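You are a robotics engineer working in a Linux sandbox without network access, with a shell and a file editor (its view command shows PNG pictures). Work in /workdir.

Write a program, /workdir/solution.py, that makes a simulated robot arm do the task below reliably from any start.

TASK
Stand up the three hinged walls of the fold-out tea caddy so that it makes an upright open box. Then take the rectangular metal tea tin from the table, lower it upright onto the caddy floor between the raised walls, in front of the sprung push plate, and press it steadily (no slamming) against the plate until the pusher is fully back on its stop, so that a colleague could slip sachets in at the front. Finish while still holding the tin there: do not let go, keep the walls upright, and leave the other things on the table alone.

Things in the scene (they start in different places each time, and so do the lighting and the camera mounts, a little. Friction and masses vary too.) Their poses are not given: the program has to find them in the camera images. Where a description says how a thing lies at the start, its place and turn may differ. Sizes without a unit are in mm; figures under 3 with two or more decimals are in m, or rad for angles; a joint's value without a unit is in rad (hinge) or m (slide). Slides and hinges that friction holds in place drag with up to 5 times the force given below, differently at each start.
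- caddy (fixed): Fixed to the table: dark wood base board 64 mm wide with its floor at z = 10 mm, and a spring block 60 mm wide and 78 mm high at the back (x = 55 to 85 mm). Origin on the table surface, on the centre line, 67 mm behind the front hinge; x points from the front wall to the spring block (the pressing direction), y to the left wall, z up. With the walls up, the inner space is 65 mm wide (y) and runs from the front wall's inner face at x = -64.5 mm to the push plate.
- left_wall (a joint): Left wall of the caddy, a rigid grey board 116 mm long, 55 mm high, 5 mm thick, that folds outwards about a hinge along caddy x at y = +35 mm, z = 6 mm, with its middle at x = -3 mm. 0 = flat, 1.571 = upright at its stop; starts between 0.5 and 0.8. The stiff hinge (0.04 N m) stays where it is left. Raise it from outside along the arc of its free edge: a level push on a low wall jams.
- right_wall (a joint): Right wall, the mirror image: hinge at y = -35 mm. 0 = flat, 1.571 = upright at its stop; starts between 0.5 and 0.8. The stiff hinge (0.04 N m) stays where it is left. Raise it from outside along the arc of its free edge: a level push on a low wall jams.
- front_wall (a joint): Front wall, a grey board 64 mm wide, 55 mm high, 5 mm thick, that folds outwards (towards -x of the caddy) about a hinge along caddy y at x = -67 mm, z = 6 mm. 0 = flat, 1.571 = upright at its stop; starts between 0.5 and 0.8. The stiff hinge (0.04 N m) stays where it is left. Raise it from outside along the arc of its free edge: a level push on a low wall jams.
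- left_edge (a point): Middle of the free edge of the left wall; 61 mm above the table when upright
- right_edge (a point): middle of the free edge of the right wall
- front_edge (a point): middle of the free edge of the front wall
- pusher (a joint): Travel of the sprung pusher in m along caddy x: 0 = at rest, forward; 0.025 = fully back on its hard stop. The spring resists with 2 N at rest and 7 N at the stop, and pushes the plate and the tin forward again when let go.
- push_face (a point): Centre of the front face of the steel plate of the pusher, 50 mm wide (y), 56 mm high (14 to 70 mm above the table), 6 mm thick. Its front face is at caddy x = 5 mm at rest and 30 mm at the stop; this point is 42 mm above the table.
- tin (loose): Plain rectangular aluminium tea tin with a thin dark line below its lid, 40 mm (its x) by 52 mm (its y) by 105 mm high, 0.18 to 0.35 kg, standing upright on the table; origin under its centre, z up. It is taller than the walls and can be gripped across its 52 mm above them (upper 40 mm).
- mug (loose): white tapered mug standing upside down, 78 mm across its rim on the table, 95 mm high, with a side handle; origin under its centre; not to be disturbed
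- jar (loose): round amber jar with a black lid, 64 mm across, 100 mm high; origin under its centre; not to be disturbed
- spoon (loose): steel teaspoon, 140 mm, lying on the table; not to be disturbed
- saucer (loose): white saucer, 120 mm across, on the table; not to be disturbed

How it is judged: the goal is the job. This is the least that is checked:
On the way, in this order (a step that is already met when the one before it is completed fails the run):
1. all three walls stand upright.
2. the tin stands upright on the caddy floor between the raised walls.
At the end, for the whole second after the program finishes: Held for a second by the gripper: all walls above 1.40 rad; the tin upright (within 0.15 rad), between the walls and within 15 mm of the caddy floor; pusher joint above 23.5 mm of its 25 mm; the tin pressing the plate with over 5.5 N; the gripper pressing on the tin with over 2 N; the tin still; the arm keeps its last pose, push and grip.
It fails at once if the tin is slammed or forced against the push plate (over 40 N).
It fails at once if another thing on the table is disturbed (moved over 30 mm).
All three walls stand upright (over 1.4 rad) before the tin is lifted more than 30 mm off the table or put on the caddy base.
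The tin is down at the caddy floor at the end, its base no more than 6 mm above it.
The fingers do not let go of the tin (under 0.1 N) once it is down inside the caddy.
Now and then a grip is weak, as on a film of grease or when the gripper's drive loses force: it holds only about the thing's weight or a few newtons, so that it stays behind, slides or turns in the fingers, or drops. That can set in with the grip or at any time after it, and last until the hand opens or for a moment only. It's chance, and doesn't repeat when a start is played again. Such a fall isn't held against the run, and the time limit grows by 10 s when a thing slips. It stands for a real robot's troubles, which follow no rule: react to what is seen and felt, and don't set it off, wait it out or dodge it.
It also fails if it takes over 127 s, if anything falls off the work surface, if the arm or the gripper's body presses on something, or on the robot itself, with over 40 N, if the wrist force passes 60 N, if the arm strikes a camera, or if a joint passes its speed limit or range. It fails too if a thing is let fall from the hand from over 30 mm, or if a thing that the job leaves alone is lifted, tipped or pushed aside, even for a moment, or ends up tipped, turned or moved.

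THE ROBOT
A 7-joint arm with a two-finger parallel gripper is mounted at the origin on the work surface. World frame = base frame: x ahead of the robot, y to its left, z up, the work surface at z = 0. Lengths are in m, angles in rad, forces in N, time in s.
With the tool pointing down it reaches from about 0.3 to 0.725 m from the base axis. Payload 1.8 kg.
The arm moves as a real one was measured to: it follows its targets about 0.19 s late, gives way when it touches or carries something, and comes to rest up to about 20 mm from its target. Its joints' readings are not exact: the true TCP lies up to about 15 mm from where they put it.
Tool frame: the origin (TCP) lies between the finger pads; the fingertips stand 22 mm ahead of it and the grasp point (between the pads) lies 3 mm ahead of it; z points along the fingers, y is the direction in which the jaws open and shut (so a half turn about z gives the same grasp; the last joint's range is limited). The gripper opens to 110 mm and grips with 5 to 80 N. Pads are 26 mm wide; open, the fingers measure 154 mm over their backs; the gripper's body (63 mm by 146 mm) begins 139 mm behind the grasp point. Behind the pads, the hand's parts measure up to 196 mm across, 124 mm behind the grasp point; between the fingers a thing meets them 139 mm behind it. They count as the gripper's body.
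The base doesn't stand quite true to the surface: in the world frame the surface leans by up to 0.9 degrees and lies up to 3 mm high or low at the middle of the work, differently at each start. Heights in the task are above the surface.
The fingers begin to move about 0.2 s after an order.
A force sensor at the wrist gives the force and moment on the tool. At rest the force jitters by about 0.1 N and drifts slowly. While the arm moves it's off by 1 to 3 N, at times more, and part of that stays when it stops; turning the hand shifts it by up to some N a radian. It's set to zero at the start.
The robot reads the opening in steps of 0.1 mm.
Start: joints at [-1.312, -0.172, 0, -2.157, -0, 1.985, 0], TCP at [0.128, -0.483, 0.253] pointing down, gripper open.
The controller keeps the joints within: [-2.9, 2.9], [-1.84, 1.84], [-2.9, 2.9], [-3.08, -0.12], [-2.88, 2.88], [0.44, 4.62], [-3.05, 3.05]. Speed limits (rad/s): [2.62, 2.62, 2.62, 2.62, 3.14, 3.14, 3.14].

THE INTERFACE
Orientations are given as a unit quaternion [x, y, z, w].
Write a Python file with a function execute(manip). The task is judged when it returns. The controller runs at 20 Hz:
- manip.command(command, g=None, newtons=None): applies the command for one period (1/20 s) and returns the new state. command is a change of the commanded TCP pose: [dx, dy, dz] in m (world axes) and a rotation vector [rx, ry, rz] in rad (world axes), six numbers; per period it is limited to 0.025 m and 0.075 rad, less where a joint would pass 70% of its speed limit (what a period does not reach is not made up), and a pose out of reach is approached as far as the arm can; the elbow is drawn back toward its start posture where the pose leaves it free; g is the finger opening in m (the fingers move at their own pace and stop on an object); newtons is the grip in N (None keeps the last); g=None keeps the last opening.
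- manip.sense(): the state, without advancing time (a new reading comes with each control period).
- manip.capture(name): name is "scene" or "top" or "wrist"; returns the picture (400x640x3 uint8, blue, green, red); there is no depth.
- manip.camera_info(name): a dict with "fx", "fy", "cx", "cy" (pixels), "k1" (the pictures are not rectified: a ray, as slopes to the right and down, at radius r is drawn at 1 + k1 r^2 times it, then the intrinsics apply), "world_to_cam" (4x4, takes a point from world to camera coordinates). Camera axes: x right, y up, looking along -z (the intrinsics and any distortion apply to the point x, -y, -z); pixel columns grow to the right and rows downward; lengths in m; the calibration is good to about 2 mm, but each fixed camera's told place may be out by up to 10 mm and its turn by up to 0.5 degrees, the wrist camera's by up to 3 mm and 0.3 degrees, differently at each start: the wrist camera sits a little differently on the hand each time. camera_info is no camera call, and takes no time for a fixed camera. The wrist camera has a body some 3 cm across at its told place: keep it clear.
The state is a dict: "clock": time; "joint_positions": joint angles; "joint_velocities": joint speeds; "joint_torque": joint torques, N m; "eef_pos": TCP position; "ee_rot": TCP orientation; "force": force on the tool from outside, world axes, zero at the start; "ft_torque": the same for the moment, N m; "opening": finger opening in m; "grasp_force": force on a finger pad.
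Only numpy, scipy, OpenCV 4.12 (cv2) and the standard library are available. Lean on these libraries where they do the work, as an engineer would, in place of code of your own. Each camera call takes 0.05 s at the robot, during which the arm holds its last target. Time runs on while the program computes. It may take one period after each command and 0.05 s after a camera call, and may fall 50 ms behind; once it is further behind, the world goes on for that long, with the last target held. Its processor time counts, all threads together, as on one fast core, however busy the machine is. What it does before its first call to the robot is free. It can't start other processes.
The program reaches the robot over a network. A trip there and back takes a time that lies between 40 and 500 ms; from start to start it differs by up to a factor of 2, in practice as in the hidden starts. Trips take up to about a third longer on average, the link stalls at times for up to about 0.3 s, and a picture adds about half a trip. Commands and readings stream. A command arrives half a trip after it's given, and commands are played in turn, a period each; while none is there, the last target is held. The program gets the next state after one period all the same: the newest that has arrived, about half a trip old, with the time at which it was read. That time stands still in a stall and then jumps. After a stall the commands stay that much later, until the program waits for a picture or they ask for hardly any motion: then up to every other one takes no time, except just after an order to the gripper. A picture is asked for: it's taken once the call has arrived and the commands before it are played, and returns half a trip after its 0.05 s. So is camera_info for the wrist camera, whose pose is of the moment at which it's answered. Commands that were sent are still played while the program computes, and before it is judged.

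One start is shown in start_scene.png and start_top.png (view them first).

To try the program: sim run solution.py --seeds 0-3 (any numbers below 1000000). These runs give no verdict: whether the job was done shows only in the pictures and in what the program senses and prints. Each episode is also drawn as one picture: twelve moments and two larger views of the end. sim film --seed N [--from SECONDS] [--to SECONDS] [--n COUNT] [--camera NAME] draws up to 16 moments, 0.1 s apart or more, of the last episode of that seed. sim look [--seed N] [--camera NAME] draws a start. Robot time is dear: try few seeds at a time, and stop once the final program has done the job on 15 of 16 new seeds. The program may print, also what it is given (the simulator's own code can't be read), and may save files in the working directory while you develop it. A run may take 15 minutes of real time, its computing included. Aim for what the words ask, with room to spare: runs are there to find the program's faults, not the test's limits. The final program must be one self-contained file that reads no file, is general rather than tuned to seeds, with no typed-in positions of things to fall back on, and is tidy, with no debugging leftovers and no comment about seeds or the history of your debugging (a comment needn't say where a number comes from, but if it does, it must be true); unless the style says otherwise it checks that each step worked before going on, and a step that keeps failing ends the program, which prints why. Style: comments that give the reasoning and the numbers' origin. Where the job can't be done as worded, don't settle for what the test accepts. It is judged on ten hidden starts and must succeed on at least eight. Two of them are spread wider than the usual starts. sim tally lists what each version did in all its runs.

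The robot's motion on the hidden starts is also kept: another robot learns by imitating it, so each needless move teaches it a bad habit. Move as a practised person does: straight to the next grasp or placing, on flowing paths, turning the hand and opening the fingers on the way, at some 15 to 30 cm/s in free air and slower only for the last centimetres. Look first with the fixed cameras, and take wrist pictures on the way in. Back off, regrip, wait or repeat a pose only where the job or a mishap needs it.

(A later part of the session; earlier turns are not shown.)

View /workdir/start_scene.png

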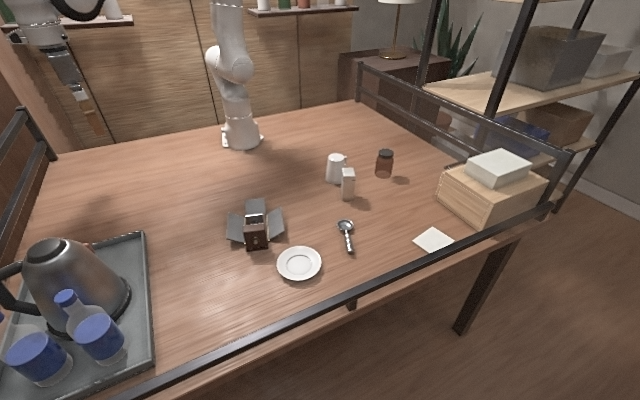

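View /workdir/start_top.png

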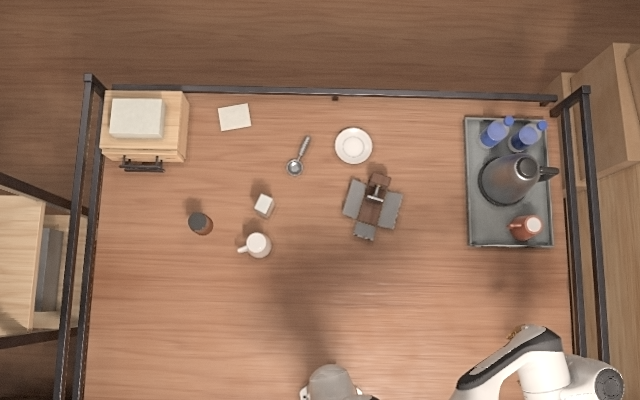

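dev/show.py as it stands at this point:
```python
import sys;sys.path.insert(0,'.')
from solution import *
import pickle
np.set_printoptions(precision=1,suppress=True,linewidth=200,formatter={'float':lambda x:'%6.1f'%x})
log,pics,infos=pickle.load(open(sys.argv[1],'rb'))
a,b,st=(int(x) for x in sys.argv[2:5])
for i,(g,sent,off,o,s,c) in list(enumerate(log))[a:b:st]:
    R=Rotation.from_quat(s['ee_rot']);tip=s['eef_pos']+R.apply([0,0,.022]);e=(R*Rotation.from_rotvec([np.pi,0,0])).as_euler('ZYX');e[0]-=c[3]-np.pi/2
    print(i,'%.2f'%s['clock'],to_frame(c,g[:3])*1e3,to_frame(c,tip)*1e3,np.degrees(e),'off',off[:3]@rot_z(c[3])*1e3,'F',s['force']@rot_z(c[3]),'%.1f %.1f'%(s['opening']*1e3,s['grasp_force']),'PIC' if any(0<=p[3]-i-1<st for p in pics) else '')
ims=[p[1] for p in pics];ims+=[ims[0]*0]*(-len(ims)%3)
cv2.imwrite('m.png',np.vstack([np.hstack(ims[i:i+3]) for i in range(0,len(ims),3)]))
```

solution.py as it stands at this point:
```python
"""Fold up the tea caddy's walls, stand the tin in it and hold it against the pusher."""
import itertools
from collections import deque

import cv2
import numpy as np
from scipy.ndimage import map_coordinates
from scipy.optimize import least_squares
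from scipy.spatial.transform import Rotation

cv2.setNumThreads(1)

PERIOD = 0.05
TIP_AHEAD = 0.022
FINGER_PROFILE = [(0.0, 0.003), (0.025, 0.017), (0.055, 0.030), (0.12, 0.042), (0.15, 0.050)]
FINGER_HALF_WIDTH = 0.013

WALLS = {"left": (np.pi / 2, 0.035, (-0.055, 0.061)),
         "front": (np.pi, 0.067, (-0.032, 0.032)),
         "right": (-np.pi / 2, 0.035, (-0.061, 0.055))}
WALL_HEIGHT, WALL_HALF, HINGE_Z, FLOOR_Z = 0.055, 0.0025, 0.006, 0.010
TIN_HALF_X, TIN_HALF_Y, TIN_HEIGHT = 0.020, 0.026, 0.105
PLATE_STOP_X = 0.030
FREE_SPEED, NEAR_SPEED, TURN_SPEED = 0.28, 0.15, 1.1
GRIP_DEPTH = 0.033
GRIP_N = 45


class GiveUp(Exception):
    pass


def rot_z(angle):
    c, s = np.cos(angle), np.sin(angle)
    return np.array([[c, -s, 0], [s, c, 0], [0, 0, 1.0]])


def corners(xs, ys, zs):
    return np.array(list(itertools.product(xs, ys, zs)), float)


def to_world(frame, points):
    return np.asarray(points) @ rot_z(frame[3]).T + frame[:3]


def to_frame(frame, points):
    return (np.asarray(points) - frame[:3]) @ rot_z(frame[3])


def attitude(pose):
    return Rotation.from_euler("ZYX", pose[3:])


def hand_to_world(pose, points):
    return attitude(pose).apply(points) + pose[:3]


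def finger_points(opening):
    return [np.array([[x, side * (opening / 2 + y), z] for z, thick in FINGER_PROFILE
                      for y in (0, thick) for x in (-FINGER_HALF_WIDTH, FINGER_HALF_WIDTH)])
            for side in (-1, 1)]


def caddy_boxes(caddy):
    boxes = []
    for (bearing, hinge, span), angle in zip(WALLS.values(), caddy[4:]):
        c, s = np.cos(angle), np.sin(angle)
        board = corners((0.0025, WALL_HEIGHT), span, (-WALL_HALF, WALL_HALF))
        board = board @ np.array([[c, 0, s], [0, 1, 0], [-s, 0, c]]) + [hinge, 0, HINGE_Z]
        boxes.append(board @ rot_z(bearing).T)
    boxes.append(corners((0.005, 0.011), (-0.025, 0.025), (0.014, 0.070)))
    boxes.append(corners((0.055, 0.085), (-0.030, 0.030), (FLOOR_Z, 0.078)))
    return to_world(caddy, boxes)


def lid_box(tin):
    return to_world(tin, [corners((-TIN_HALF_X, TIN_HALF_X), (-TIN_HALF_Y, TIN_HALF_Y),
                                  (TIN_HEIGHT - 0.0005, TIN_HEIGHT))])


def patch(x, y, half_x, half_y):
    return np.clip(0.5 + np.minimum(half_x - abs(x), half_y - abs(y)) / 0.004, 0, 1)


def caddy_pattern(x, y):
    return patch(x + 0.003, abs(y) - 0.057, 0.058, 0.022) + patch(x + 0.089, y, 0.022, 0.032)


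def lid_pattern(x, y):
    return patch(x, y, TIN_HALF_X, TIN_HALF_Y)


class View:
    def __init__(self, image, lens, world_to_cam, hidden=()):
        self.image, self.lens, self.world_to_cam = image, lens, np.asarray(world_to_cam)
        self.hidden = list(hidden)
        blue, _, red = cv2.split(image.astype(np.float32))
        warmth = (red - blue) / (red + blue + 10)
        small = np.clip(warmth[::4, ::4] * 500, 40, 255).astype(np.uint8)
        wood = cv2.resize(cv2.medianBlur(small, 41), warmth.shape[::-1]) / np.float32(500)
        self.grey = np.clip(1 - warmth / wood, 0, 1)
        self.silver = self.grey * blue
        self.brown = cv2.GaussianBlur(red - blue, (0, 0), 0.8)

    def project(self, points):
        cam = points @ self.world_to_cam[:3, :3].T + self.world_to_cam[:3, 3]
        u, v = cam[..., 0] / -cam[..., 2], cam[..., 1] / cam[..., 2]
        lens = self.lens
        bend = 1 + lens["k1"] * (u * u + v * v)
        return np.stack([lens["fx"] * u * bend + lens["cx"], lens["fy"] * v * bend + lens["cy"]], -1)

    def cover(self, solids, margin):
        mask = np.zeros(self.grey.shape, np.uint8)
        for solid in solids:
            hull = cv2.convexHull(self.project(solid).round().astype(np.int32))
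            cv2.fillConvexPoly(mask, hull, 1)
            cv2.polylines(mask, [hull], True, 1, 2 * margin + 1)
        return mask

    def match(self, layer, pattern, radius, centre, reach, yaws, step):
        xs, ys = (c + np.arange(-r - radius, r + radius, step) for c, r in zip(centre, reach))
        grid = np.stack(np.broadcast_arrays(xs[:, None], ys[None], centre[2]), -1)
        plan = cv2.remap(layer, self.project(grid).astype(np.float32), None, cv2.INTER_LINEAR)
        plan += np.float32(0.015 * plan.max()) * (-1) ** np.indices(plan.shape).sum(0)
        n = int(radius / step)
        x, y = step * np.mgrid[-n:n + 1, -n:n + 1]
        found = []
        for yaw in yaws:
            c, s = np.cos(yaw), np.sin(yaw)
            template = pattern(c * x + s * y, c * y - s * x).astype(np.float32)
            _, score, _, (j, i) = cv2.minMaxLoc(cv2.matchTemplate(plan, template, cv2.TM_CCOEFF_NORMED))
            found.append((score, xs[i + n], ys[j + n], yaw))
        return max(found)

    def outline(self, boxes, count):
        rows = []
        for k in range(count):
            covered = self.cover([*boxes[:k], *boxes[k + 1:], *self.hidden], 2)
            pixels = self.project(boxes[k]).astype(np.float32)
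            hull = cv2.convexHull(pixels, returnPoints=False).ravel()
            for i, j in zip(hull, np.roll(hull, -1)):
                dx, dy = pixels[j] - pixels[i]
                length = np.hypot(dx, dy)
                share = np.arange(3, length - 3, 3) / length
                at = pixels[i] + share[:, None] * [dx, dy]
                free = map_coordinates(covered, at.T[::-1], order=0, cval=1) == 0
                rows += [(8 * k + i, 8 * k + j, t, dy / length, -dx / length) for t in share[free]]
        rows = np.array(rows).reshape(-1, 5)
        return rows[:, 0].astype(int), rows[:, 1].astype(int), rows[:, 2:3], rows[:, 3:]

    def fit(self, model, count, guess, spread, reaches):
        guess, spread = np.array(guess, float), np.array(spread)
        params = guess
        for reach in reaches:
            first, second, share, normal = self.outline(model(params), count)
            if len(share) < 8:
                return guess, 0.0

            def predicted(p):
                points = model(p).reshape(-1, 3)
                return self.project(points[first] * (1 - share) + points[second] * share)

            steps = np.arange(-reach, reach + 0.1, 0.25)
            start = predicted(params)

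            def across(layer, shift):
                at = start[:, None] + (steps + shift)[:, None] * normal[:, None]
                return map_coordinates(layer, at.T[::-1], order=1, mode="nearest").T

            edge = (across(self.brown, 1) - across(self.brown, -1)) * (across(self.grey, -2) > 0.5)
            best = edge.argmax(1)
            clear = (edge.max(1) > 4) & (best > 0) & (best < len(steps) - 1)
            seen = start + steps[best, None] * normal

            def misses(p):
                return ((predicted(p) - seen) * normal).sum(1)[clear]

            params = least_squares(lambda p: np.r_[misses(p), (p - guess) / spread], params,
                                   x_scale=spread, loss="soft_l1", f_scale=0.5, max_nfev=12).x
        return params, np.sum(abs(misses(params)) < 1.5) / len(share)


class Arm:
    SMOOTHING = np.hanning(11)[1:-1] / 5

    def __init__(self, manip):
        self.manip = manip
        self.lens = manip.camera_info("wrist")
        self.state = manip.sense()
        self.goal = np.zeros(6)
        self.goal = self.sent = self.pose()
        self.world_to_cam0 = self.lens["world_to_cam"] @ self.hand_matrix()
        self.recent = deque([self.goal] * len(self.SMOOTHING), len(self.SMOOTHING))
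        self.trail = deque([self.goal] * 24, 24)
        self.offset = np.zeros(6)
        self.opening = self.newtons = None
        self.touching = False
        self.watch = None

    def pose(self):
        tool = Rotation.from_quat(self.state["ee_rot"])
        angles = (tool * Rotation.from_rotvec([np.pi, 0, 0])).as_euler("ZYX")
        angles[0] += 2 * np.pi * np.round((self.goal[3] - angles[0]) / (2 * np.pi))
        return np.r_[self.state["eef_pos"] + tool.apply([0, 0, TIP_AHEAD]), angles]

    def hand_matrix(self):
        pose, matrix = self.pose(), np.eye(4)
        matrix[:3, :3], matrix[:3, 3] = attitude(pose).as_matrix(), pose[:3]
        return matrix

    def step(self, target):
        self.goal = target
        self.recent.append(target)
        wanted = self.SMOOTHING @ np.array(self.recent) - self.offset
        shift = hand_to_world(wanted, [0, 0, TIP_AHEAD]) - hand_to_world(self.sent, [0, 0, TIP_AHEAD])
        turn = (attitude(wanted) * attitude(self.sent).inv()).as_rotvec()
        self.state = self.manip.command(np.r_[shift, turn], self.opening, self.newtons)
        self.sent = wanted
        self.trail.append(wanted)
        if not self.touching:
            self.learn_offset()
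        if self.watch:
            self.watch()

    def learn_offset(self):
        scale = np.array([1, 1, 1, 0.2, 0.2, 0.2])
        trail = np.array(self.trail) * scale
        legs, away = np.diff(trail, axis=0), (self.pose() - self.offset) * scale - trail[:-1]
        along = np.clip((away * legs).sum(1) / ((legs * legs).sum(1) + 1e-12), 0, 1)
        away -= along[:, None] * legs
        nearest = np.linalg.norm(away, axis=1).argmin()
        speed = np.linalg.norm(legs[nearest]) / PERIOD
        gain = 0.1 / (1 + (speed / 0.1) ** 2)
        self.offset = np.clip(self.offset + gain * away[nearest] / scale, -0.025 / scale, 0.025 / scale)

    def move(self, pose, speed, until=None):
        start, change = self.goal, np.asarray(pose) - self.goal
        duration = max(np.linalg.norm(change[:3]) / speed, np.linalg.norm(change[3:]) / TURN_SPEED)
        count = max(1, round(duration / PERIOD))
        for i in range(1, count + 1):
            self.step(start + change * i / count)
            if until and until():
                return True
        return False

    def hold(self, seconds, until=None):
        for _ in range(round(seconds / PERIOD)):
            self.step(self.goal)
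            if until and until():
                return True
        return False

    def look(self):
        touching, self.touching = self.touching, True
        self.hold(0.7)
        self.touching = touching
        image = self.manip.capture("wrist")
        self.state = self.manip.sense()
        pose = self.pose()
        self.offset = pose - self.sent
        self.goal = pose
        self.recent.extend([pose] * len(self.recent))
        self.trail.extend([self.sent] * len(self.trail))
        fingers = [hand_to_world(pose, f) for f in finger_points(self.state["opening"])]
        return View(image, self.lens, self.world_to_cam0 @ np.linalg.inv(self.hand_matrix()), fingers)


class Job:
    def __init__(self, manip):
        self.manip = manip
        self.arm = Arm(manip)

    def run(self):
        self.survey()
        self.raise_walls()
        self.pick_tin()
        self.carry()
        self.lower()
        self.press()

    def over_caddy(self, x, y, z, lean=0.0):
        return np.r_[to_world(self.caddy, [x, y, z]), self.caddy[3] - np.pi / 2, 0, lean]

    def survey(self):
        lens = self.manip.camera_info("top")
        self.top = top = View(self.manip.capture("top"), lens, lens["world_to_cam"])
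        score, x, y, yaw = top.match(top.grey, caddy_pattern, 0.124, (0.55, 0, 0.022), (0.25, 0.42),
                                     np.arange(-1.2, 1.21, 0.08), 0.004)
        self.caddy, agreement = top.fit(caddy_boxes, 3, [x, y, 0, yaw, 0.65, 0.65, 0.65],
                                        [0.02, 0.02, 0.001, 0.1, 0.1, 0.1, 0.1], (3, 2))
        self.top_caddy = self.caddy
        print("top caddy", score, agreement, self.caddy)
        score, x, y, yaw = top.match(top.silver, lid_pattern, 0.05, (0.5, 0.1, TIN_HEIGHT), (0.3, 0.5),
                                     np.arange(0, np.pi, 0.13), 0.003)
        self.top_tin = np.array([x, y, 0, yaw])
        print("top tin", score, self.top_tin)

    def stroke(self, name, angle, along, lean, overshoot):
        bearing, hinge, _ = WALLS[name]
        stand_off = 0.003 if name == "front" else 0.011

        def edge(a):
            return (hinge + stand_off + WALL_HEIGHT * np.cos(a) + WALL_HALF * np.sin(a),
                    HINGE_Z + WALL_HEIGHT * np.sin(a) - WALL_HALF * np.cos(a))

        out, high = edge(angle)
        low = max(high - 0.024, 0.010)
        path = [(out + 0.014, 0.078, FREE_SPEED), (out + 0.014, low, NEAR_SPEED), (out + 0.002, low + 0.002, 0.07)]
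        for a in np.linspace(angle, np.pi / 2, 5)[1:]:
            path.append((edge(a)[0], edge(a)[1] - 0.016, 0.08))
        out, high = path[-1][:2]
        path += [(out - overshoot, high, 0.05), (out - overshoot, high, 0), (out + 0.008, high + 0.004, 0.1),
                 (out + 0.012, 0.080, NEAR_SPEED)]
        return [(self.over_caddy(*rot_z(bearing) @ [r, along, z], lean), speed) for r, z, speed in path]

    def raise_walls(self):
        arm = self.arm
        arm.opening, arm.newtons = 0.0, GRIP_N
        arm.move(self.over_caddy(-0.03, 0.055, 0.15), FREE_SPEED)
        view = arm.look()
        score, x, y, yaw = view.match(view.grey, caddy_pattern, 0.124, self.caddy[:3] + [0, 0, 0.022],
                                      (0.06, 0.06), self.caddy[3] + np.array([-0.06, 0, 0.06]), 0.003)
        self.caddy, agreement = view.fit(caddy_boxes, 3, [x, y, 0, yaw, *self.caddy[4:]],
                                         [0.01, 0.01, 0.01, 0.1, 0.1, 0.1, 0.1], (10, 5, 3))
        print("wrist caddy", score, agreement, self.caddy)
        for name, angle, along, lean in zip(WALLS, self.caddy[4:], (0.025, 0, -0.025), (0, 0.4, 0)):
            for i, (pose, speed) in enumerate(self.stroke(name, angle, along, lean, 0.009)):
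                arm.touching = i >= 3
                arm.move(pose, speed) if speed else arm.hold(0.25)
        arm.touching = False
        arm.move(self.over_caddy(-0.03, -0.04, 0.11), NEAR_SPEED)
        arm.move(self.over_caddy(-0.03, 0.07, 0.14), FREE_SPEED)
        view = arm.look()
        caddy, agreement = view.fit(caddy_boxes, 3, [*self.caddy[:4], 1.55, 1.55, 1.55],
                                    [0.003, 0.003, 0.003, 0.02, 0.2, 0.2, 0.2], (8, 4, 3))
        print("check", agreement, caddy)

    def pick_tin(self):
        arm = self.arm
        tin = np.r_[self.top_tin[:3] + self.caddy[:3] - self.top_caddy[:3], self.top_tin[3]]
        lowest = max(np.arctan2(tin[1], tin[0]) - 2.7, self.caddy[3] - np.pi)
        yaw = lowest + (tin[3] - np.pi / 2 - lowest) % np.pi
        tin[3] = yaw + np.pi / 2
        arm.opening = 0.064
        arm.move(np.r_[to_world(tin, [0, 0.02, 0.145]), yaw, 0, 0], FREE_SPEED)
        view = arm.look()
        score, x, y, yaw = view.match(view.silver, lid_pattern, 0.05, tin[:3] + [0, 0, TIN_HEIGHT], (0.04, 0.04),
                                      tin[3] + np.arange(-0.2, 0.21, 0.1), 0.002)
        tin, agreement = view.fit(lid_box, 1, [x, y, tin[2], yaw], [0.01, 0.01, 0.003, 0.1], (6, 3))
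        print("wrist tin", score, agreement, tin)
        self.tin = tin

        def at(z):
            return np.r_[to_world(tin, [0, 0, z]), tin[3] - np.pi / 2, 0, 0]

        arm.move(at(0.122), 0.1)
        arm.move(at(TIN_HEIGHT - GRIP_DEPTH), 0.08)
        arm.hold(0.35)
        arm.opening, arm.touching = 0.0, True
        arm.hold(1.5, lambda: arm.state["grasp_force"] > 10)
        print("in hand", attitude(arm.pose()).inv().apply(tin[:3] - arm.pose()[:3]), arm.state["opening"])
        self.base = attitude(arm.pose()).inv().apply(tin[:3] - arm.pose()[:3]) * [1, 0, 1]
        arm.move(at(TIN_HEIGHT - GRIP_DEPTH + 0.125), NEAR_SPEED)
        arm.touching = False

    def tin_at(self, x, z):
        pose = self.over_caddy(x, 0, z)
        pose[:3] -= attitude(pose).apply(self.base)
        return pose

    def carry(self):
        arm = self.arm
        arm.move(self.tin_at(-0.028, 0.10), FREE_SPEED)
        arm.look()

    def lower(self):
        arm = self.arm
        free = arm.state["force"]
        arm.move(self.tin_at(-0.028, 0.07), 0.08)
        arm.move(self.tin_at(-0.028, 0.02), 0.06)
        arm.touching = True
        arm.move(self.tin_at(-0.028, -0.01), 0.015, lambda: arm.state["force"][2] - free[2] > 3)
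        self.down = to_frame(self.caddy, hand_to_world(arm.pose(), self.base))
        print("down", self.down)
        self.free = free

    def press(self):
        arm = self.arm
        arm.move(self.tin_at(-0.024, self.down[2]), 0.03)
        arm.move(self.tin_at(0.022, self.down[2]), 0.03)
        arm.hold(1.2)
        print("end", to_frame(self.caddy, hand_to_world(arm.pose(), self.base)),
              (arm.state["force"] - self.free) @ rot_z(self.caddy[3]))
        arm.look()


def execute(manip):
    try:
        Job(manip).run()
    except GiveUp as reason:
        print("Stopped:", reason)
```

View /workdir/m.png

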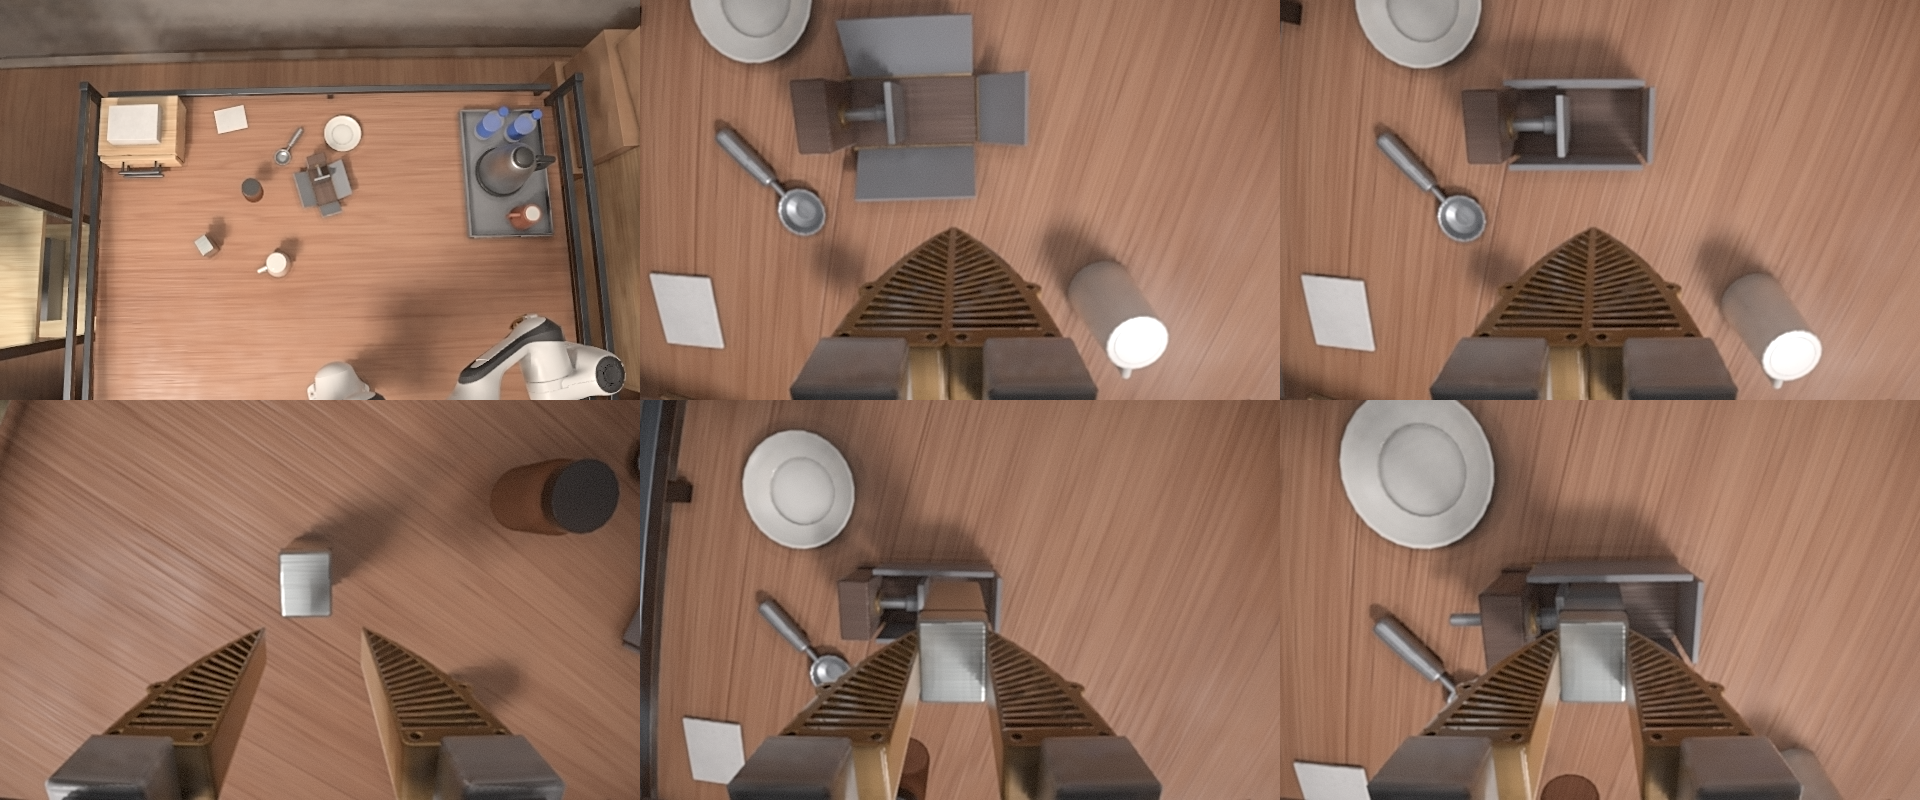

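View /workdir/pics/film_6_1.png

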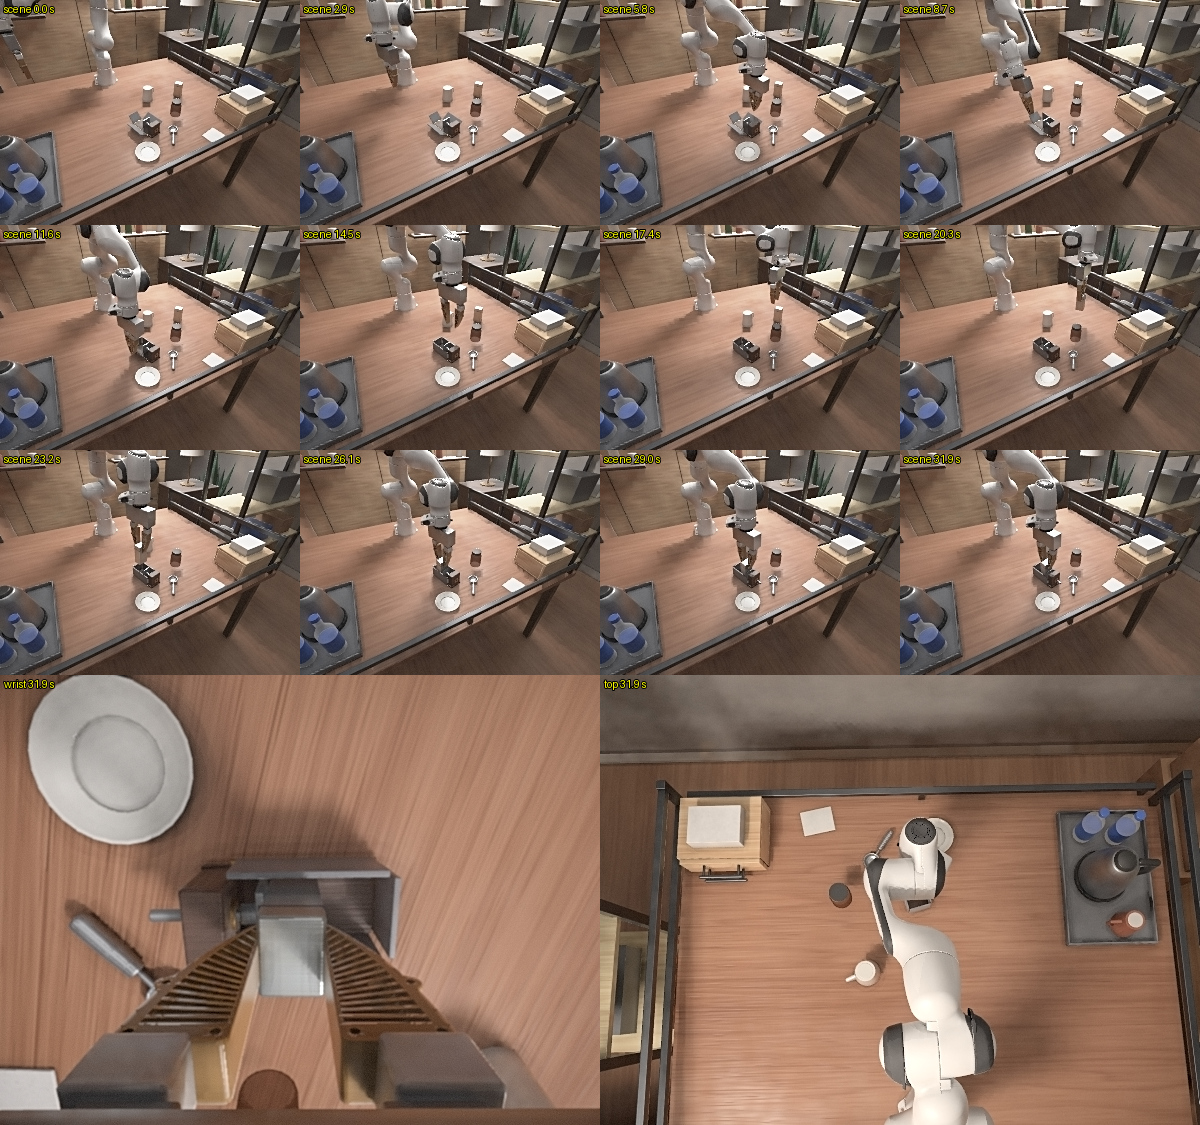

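```bash
cd /workdir; python3 dev/show.py data/r_622_-207.pkl 380 520 4; cat > dev/t2.py <<'E'
import sys;sys.path.insert(0,'.')
import solution as S
from solution import *
import pickle
np.set_printoptions(precision=4,suppress=True,linewidth=200)
def mk(infos,pic):
    def H(s):
        R=Rotation.from_quat(s['ee_rot']);M=np.eye(4);M[:3,:3]=(R*Rotation.from_rotvec([np.pi,0,0])).as_matrix();M[:3,3]=s['eef_pos']+R.apply([0,0,.022]);return M
    l,s0=infos['wrist'];M=H(pic[2])
    return View(pic[1],l,l['world_to_cam']@H(s0)@np.linalg.inv(M),[f@M[:3,:3].T+M[:3,3] for f in finger_points(pic[2]['opening'])]),M
if __name__=='__main__':
  src=open('solution.py').read()
  ims=[]
  for f in sys.argv[1:]:
    log,pics,infos=pickle.load(open(f,'rb'));c=log[-1][5]
    v,M=mk(infos,pics[1])
    for s0 in(.002,.003,.004,.005):
        g={};exec(src.replace('corners((0.0025,','corners((%f,'%s0).replace('abs(misses(params)) < 1.5','abs(misses(params)) < .4'),g)
        print(s0,g['View'].fit(v,g['caddy_boxes'],3,c,[0.01,0.01,0.01,.1,.1,.1,.1],(5,3)))
    for i in (3,4,5):
        v,M=mk(infos,pics[i]);ims.append(cv2.resize(pics[i][1][120:320,220:420],None,fx=3,fy=3,interpolation=cv2.INTER_CUBIC))
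        if i>3:
            v.hidden=[]
            p,q=v.fit(lid_box,1,[*(M[:3,3]+M[:3,:3]@[0,0,-.068]),np.arctan2(M[1,0],M[0,0])+np.pi/2],[.01,.01,.01,.1],(12,6,3));print('inhand',(p[:3]-M[:3,3])@M[:3,:3],q)
  cv2.imwrite('m.png',np.vstack([np.hstack(ims[i:i+3]) for i in range(0,len(ims),3)]))
E
python3 dev/t2.py data/r_*.pkl
```

View /workdir/m.png

```text
380 21.79 [ -28.0    1.6  175.8] [ -61.3   75.3  177.0] [  26.3   -0.9   -0.9] off [   1.7    1.2   -6.1] F [  -1.1    1.6   -2.6] 38.1 45.0 
384 22.06 [ -28.0    1.6  175.8] [ -46.0   22.6  174.6] [  10.2   -1.1   -0.3] off [   1.7    1.2   -6.1] F [   0.3   -1.1   -3.2] 38.1 45.0 PIC
388 22.90 [ -29.9    1.2  156.8] [ -32.5    0.2  171.7] [   1.5   -1.1    0.1] off [  -2.8    0.3  -10.2] F [   0.1    0.5   -3.5] 38.1 45.0 
392 23.16 [ -28.0    1.6  142.8] [ -32.6   -0.4  171.7] [   1.5   -1.1    0.1] off [  -2.8   -0.0  -10.2] F [   0.0   -0.2   -3.4] 38.1 45.0 
396 23.37 [ -28.0    1.6  131.1] [ -32.6    0.3  171.5] [   1.5   -1.0    0.0] off [  -2.9   -0.3  -10.2] F [   0.2    0.3   -3.2] 38.1 45.0 
400 23.56 [ -28.0    1.6  119.3] [ -33.2    0.7  168.9] [   1.2   -0.8   -0.2] off [  -2.9   -0.1  -10.1] F [   0.9    0.5   -3.1] 38.1 45.0 
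404 23.78 [ -28.0    1.6  107.5] [ -35.3    0.3  157.0] [   0.6   -0.5   -1.1] off [  -3.7   -0.2  -10.2] F [   0.7    1.1   -2.6] 38.1 45.0 
408 23.91 [ -28.0    1.6   95.8] [ -33.9    0.1  148.3] [   0.3   -0.3   -1.3] off [  -4.7   -0.4  -10.4] F [   0.5   -0.1   -3.7] 38.1 45.0 
412 24.06 [ -28.0    1.6   92.8] [ -31.4   -0.3  138.6] [   0.1   -0.3   -1.3] off [  -4.9   -0.5  -10.4] F [  -0.3    0.2   -4.6] 38.1 45.0 
416 24.33 [ -28.0    1.6   89.8] [ -28.9    0.5  122.6] [   0.1   -0.2   -1.1] off [  -4.9   -0.5  -10.4] F [   0.0   -0.5   -2.8] 38.1 45.0 
420 24.57 [ -28.0    1.6   86.8] [ -28.7    0.8  113.1] [   0.1   -0.1   -1.1] off [  -4.9   -0.5  -10.4] F [   0.3    0.5   -3.4] 38.1 45.0 
424 24.78 [ -28.0    1.6   83.8] [ -27.7    1.3  107.9] [   0.1   -0.1   -0.8] off [  -4.9   -0.5  -10.4] F [  -0.6    0.2   -2.9] 38.1 45.0 
428 24.94 [ -28.0    1.6   80.8] [ -28.1    1.7  101.1] [   0.1    0.0   -0.8] off [  -4.9   -0.5  -10.4] F [   0.1    0.6   -4.1] 38.1 45.0 
432 25.16 [ -28.0    1.6   77.8] [ -28.1    2.3   95.3] [   0.0    0.2   -0.9] off [  -4.9   -0.5  -10.4] F [   0.2   -0.3   -3.5] 38.1 45.0 
436 25.38 [ -28.0    1.6   74.8] [ -27.8    3.0   92.9] [  -0.0    0.3   -0.8] off [  -4.9   -0.5  -10.4] F [  -0.0    0.1   -3.5] 38.1 45.0 
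440 25.57 [ -28.0    1.6   71.8] [ -27.7    3.5   90.4] [  -0.1    0.5   -0.8] off [  -4.9   -0.5  -10.4] F [   0.5   -0.1   -3.6] 38.1 45.0 
444 25.73 [ -28.0    1.6   68.8] [ -27.8    3.9   88.1] [  -0.1    0.5   -0.8] off [  -4.9   -0.5  -10.4] F [  -0.6   -0.1   -2.9] 38.1 45.0 
448 25.94 [ -28.0    1.6   65.8] [ -27.7    4.4   84.7] [  -0.1    0.7   -0.7] off [  -4.9   -0.5  -10.4] F [   0.4   -0.0   -3.2] 38.1 45.0 
452 26.18 [ -26.8    1.6   71.6] [ -27.7    4.9   81.1] [  -0.2    0.8   -0.7] off [  -4.9   -0.5  -10.4] F [  -0.1   -0.2   -3.7] 38.1 45.0 
456 26.37 [ -25.5    1.6   77.4] [ -27.6    5.3   78.4] [  -0.2    0.9   -0.7] off [  -4.9   -0.5  -10.4] F [   0.2   -0.6   -3.4] 38.1 45.0 
460 26.52 [ -24.3    1.6   83.2] [ -27.5    5.7   76.8] [  -0.2    0.9   -0.7] off [  -4.9   -0.5  -10.4] F [  -0.2    0.8   -1.2] 38.1 45.0 
464 26.77 [ -19.5    1.6   84.7] [ -27.0    5.8   76.8] [  -0.3    1.0   -0.6] off [  -4.9   -0.5  -10.4] F [  -0.7   -0.3   -0.7] 38.1 45.0 
468 26.92 [ -13.6    1.6   84.7] [ -26.9    5.8   76.7] [  -0.3    1.1   -0.6] off [  -4.9   -0.5  -10.4] F [  -0.7   -0.4   -0.2] 38.1 45.0 
472 27.18 [  -7.7    1.6   84.7] [ -26.7    5.9   76.9] [  -0.4    1.2   -0.6] off [  -4.9   -0.5  -10.4] F [   0.1   -0.4   -2.9] 38.1 45.0 
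476 27.38 [  -1.7    1.6   84.7] [ -25.2    7.1   78.2] [  -0.3    1.3   -0.4] off [  -4.9   -0.5  -10.4] F [   0.1    0.1   -4.1] 38.1 45.0 
480 27.59 [   4.2    1.6   84.7] [ -20.5    7.8   82.3] [  -0.3    1.3    0.1] off [  -4.9   -0.5  -10.4] F [  -1.8    0.6   -3.1] 38.1 45.0 
484 27.78 [  10.1    1.6   84.7] [ -20.5    7.8   83.8] [  -0.3    1.3   -0.1] off [  -4.9   -0.5  -10.4] F [  -2.4    0.2   -3.8] 38.1 45.0 
488 27.95 [  16.1    1.6   84.7] [ -19.1    7.8   84.5] [  -0.2    1.3   -0.2] off [  -4.9   -0.5  -10.4] F [  -2.6   -0.5   -3.8] 38.1 44.9 
492 28.15 [  22.0    1.6   84.7] [ -15.3    7.7   84.5] [  -0.2    1.3   -0.4] off [  -4.9   -0.5  -10.4] F [  -2.7    0.3   -4.1] 38.1 44.9 
496 28.32 [  22.0    1.6   84.7] [ -11.9    7.5   84.6] [  -0.2    1.3   -0.7] off [  -4.9   -0.5  -10.4] F [  -3.8    0.1   -2.7] 38.1 44.9 
500 28.42 [  22.0    1.6   84.7] [ -10.2    7.4   84.7] [  -0.2    1.3   -0.8] off [  -4.9   -0.5  -10.4] F [  -4.6   -0.3   -2.4] 38.1 44.9 
504 28.77 [  22.0    1.6   84.7] [  -3.5    7.1   84.9] [  -0.1    1.3   -1.3] off [  -4.9   -0.5  -10.4] F [  -5.8    0.1   -2.2] 38.1 44.9 
508 28.94 [  22.0    1.6   84.7] [  -0.4    7.0   84.9] [  -0.1    1.2   -1.5] off [  -4.9   -0.5  -10.4] F [  -5.6    0.0   -1.3] 38.1 44.9 
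512 29.18 [  22.0    1.6   84.7] [   2.4    6.9   84.9] [  -0.1    1.3   -1.8] off [  -4.9   -0.5  -10.4] F [  -6.3   -0.4   -2.2] 38.1 44.9 
516 29.37 [  22.0    1.6   84.7] [   2.8    7.4   84.1] [  -0.1    1.3   -1.9] off [  -4.9   -0.5  -10.4] F [  -6.3   -0.1   -2.0] 38.1 44.9 
0.002 (array([ 0.6272, -0.2206,  0.0084, -0.2659,  0.7462,  0.6922,  0.7851]), np.float64(0.6491228070175439))
0.003 (array([ 0.6276, -0.2205,  0.007 , -0.2656,  0.7368,  0.667 ,  0.7706]), np.float64(0.42657342657342656))
0.004 (array([ 0.6279, -0.2203,  0.0063, -0.2644,  0.7385,  0.6512,  0.7581]), np.float64(0.3908450704225352))
0.005 (array([ 0.628 , -0.2199,  0.006 , -0.2621,  0.7551,  0.6471,  0.7397]), np.float64(0.392226148409894))
inhand [-0.0022 -0.0013 -0.0741] 0.7684210526315789
inhand [ 0.0024  0.0022 -0.0732] 0.6736842105263158
0.002 (array([0.6484, 0.0279, 0.0071, 0.2943, 0.5877, 0.7581, 0.6551]), np.float64(0.7619047619047619))
0.003 (array([0.6486, 0.0282, 0.0061, 0.295 , 0.5893, 0.744 , 0.6366]), np.float64(0.4691780821917808))
0.004 (array([0.6488, 0.0283, 0.0058, 0.2959, 0.5906, 0.7369, 0.6306]), np.float64(0.43986254295532645))
0.005 (array([0.6485, 0.0293, 0.0061, 0.302 , 0.6419, 0.7358, 0.5766]), np.float64(0.4186851211072664))
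inhand [-0.0035  0.0021 -0.0744] 0.8617021276595744
inhand [ 0.0013  0.0047 -0.0733] 0.8064516129032258
```

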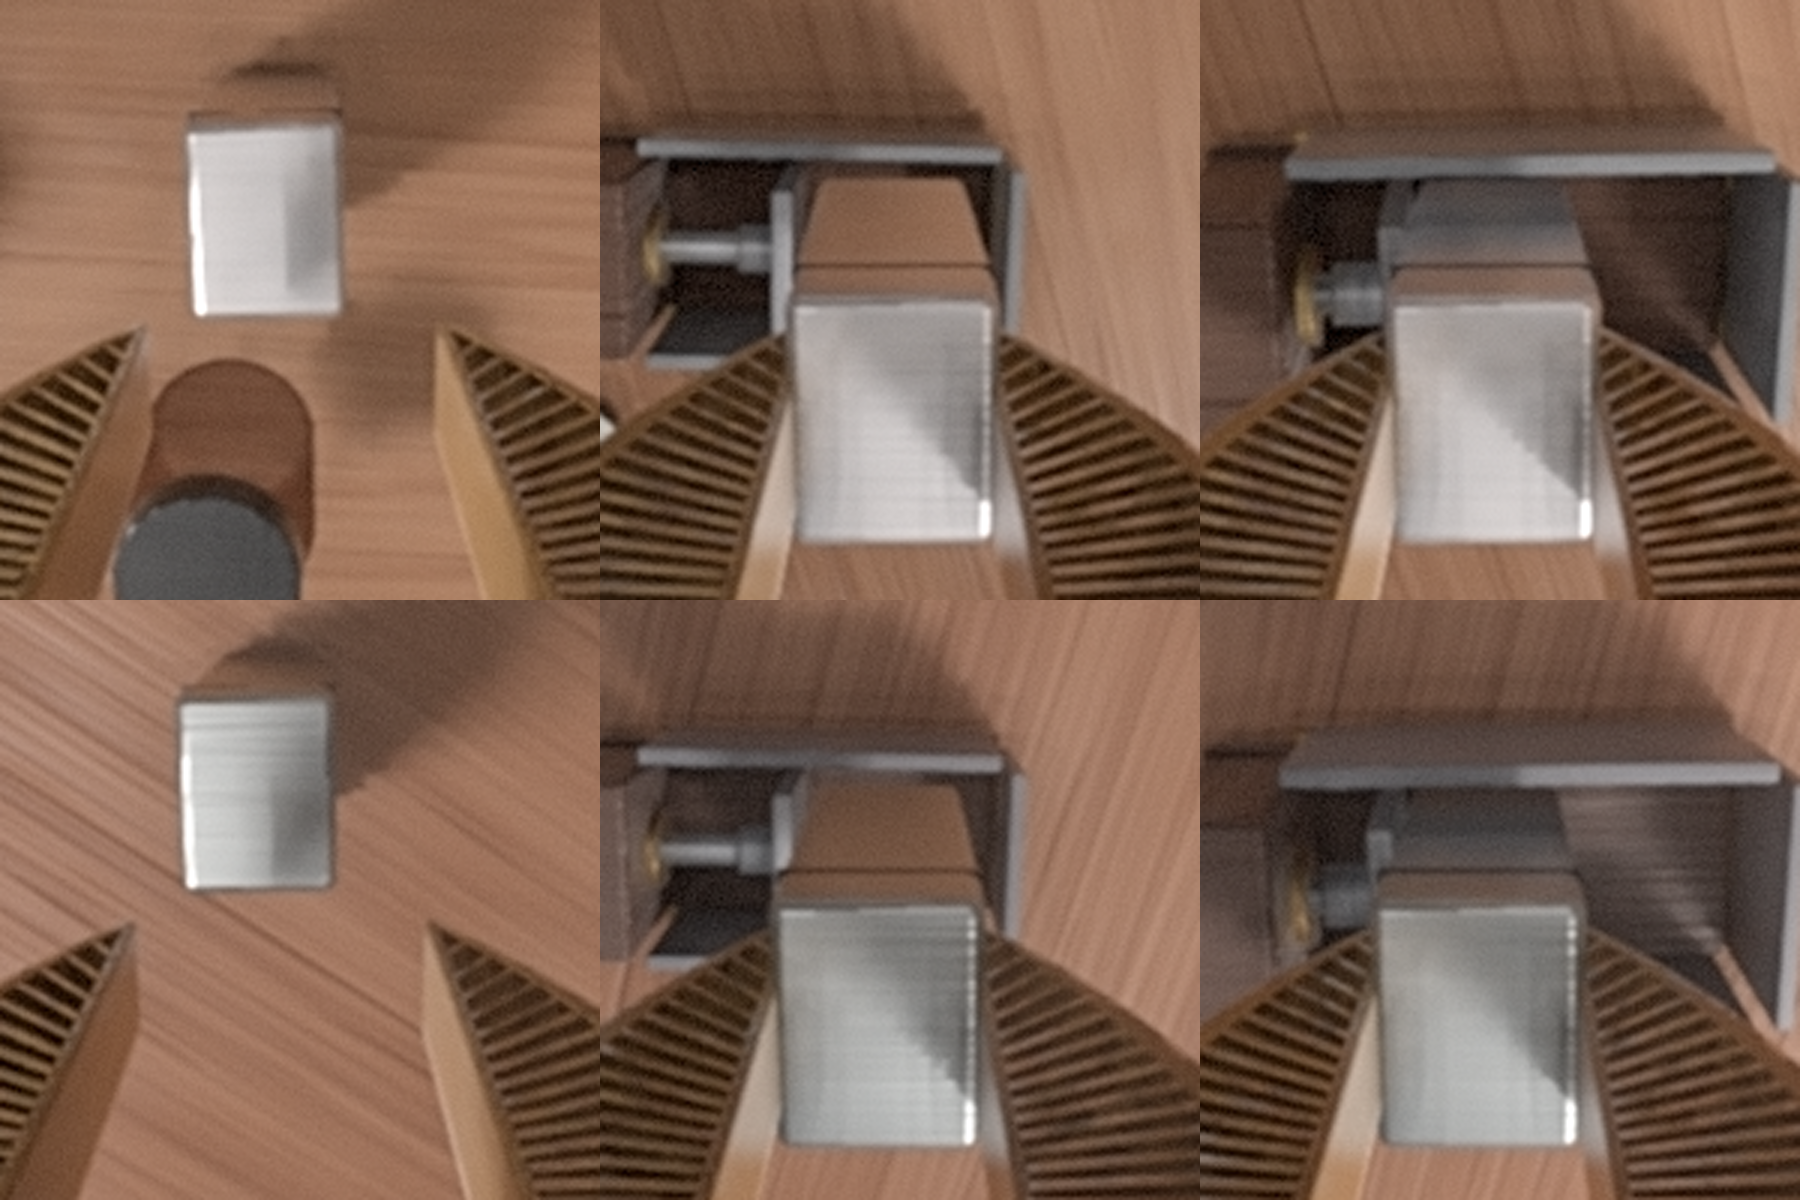

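```bash
cd /workdir; cat > dev/t3.py <<'E'
from t2 import *
src=open('solution.py').read()
for f in sys.argv[1:]:
    log,pics,infos=pickle.load(open(f,'rb'));c=log[-1][5]
    v,M=mk(infos,pics[1])
    for s0 in(.001,.0015,.002):
      for b in (-.2,0,.2,.4):
        g={};exec(src.replace('corners((0.0025,','corners((%f,'%s0).replace('np.sum(abs(misses(params)) < 1.5) / len(share)','misses(params).std()').replace('steps[best, None]','(steps[best, None]-%f)'%b),g)
        print(s0,b,g['View'].fit(v,g['caddy_boxes'],3,c,[0.01,0.01,0.01,.1,.1,.1,.1],(5,3)))
E
python3 dev/t3.py data/r_*.pkl
```

```text
0.001 -0.2 (array([ 0.6268, -0.2206,  0.0104, -0.2666,  0.7542,  0.7134,  0.7944]), np.float64(0.3748782178182781))
0.001 0 (array([ 0.6268, -0.2207,  0.0099, -0.2669,  0.753 ,  0.7137,  0.7978]), np.float64(0.4071434570505693))
0.001 0.2 (array([ 0.6268, -0.2208,  0.0091, -0.2673,  0.7474,  0.7129,  0.8004]), np.float64(0.4666753868461536))
0.001 0.4 (array([ 0.6269, -0.2209,  0.0083, -0.2677,  0.7429,  0.7125,  0.8027]), np.float64(0.5613394656528754))
0.0015 -0.2 (array([ 0.627 , -0.2206,  0.0098, -0.266 ,  0.7511,  0.7035,  0.7888]), np.float64(0.3562388277957528))
0.0015 0 (array([ 0.627 , -0.2206,  0.0093, -0.2662,  0.7523,  0.7056,  0.7925]), np.float64(0.36607028737276714))
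0.0015 0.2 (array([ 0.627 , -0.2206,  0.0087, -0.2665,  0.7505,  0.707 ,  0.7934]), np.float64(0.3931358412210058))
0.0015 0.4 (array([ 0.627 , -0.2207,  0.0081, -0.2668,  0.7464,  0.7076,  0.7959]), np.float64(0.44553617464589584))
0.002 -0.2 (array([ 0.6272, -0.2206,  0.0089, -0.2659,  0.7457,  0.6901,  0.7827]), np.float64(0.4009196297073155))
0.002 0 (array([ 0.6272, -0.2206,  0.0084, -0.2659,  0.7462,  0.6922,  0.7851]), np.float64(0.37705030949980417))
0.002 0.2 (array([ 0.6271, -0.2206,  0.008 , -0.2661,  0.7474,  0.6966,  0.7872]), np.float64(0.36360596576418514))
0.002 0.4 (array([ 0.6271, -0.2206,  0.0075, -0.2663,  0.7468,  0.6983,  0.7893]), np.float64(0.39059764405208597))
0.001 -0.2 (array([0.6481, 0.0277, 0.0091, 0.2942, 0.5933, 0.7748, 0.6717]), np.float64(0.3221000387614454))
0.001 0 (array([0.6481, 0.0278, 0.0085, 0.2944, 0.5936, 0.7742, 0.6721]), np.float64(0.35679984746456855))
0.001 0.2 (array([0.6483, 0.0277, 0.0077, 0.2942, 0.59  , 0.7727, 0.671 ]), np.float64(0.42791025128756877))
0.001 0.4 (array([0.6484, 0.0277, 0.0068, 0.2941, 0.5842, 0.7706, 0.6699]), np.float64(0.5208045833148551))
0.0015 -0.2 (array([0.6482, 0.0278, 0.0084, 0.2942, 0.5908, 0.7663, 0.6648]), np.float64(0.31278593676517846))
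0.0015 0 (array([0.6483, 0.0278, 0.0079, 0.2944, 0.5884, 0.7674, 0.6655]), np.float64(0.31074054201607654))
0.0015 0.2 (array([0.6483, 0.0278, 0.0073, 0.2945, 0.589 , 0.7691, 0.6661]), np.float64(0.34441948803009914))
0.0015 0.4 (array([0.6484, 0.0278, 0.0066, 0.2948, 0.5876, 0.7676, 0.6636]), np.float64(0.4018021085721415))
0.002 -0.2 (array([0.6484, 0.0279, 0.0077, 0.2944, 0.5878, 0.7578, 0.654 ]), np.float64(0.3710688130668512))
0.002 0 (array([0.6484, 0.0279, 0.0071, 0.2943, 0.5877, 0.7581, 0.6551]), np.float64(0.33247594506269595))
0.002 0.2 (array([0.6484, 0.0279, 0.0066, 0.2945, 0.586 , 0.7608, 0.6583]), np.float64(0.32632518031283075))
0.002 0.4 (array([0.6485, 0.0279, 0.0061, 0.2946, 0.5856, 0.7608, 0.6577]), np.float64(0.34465046799644267))
```

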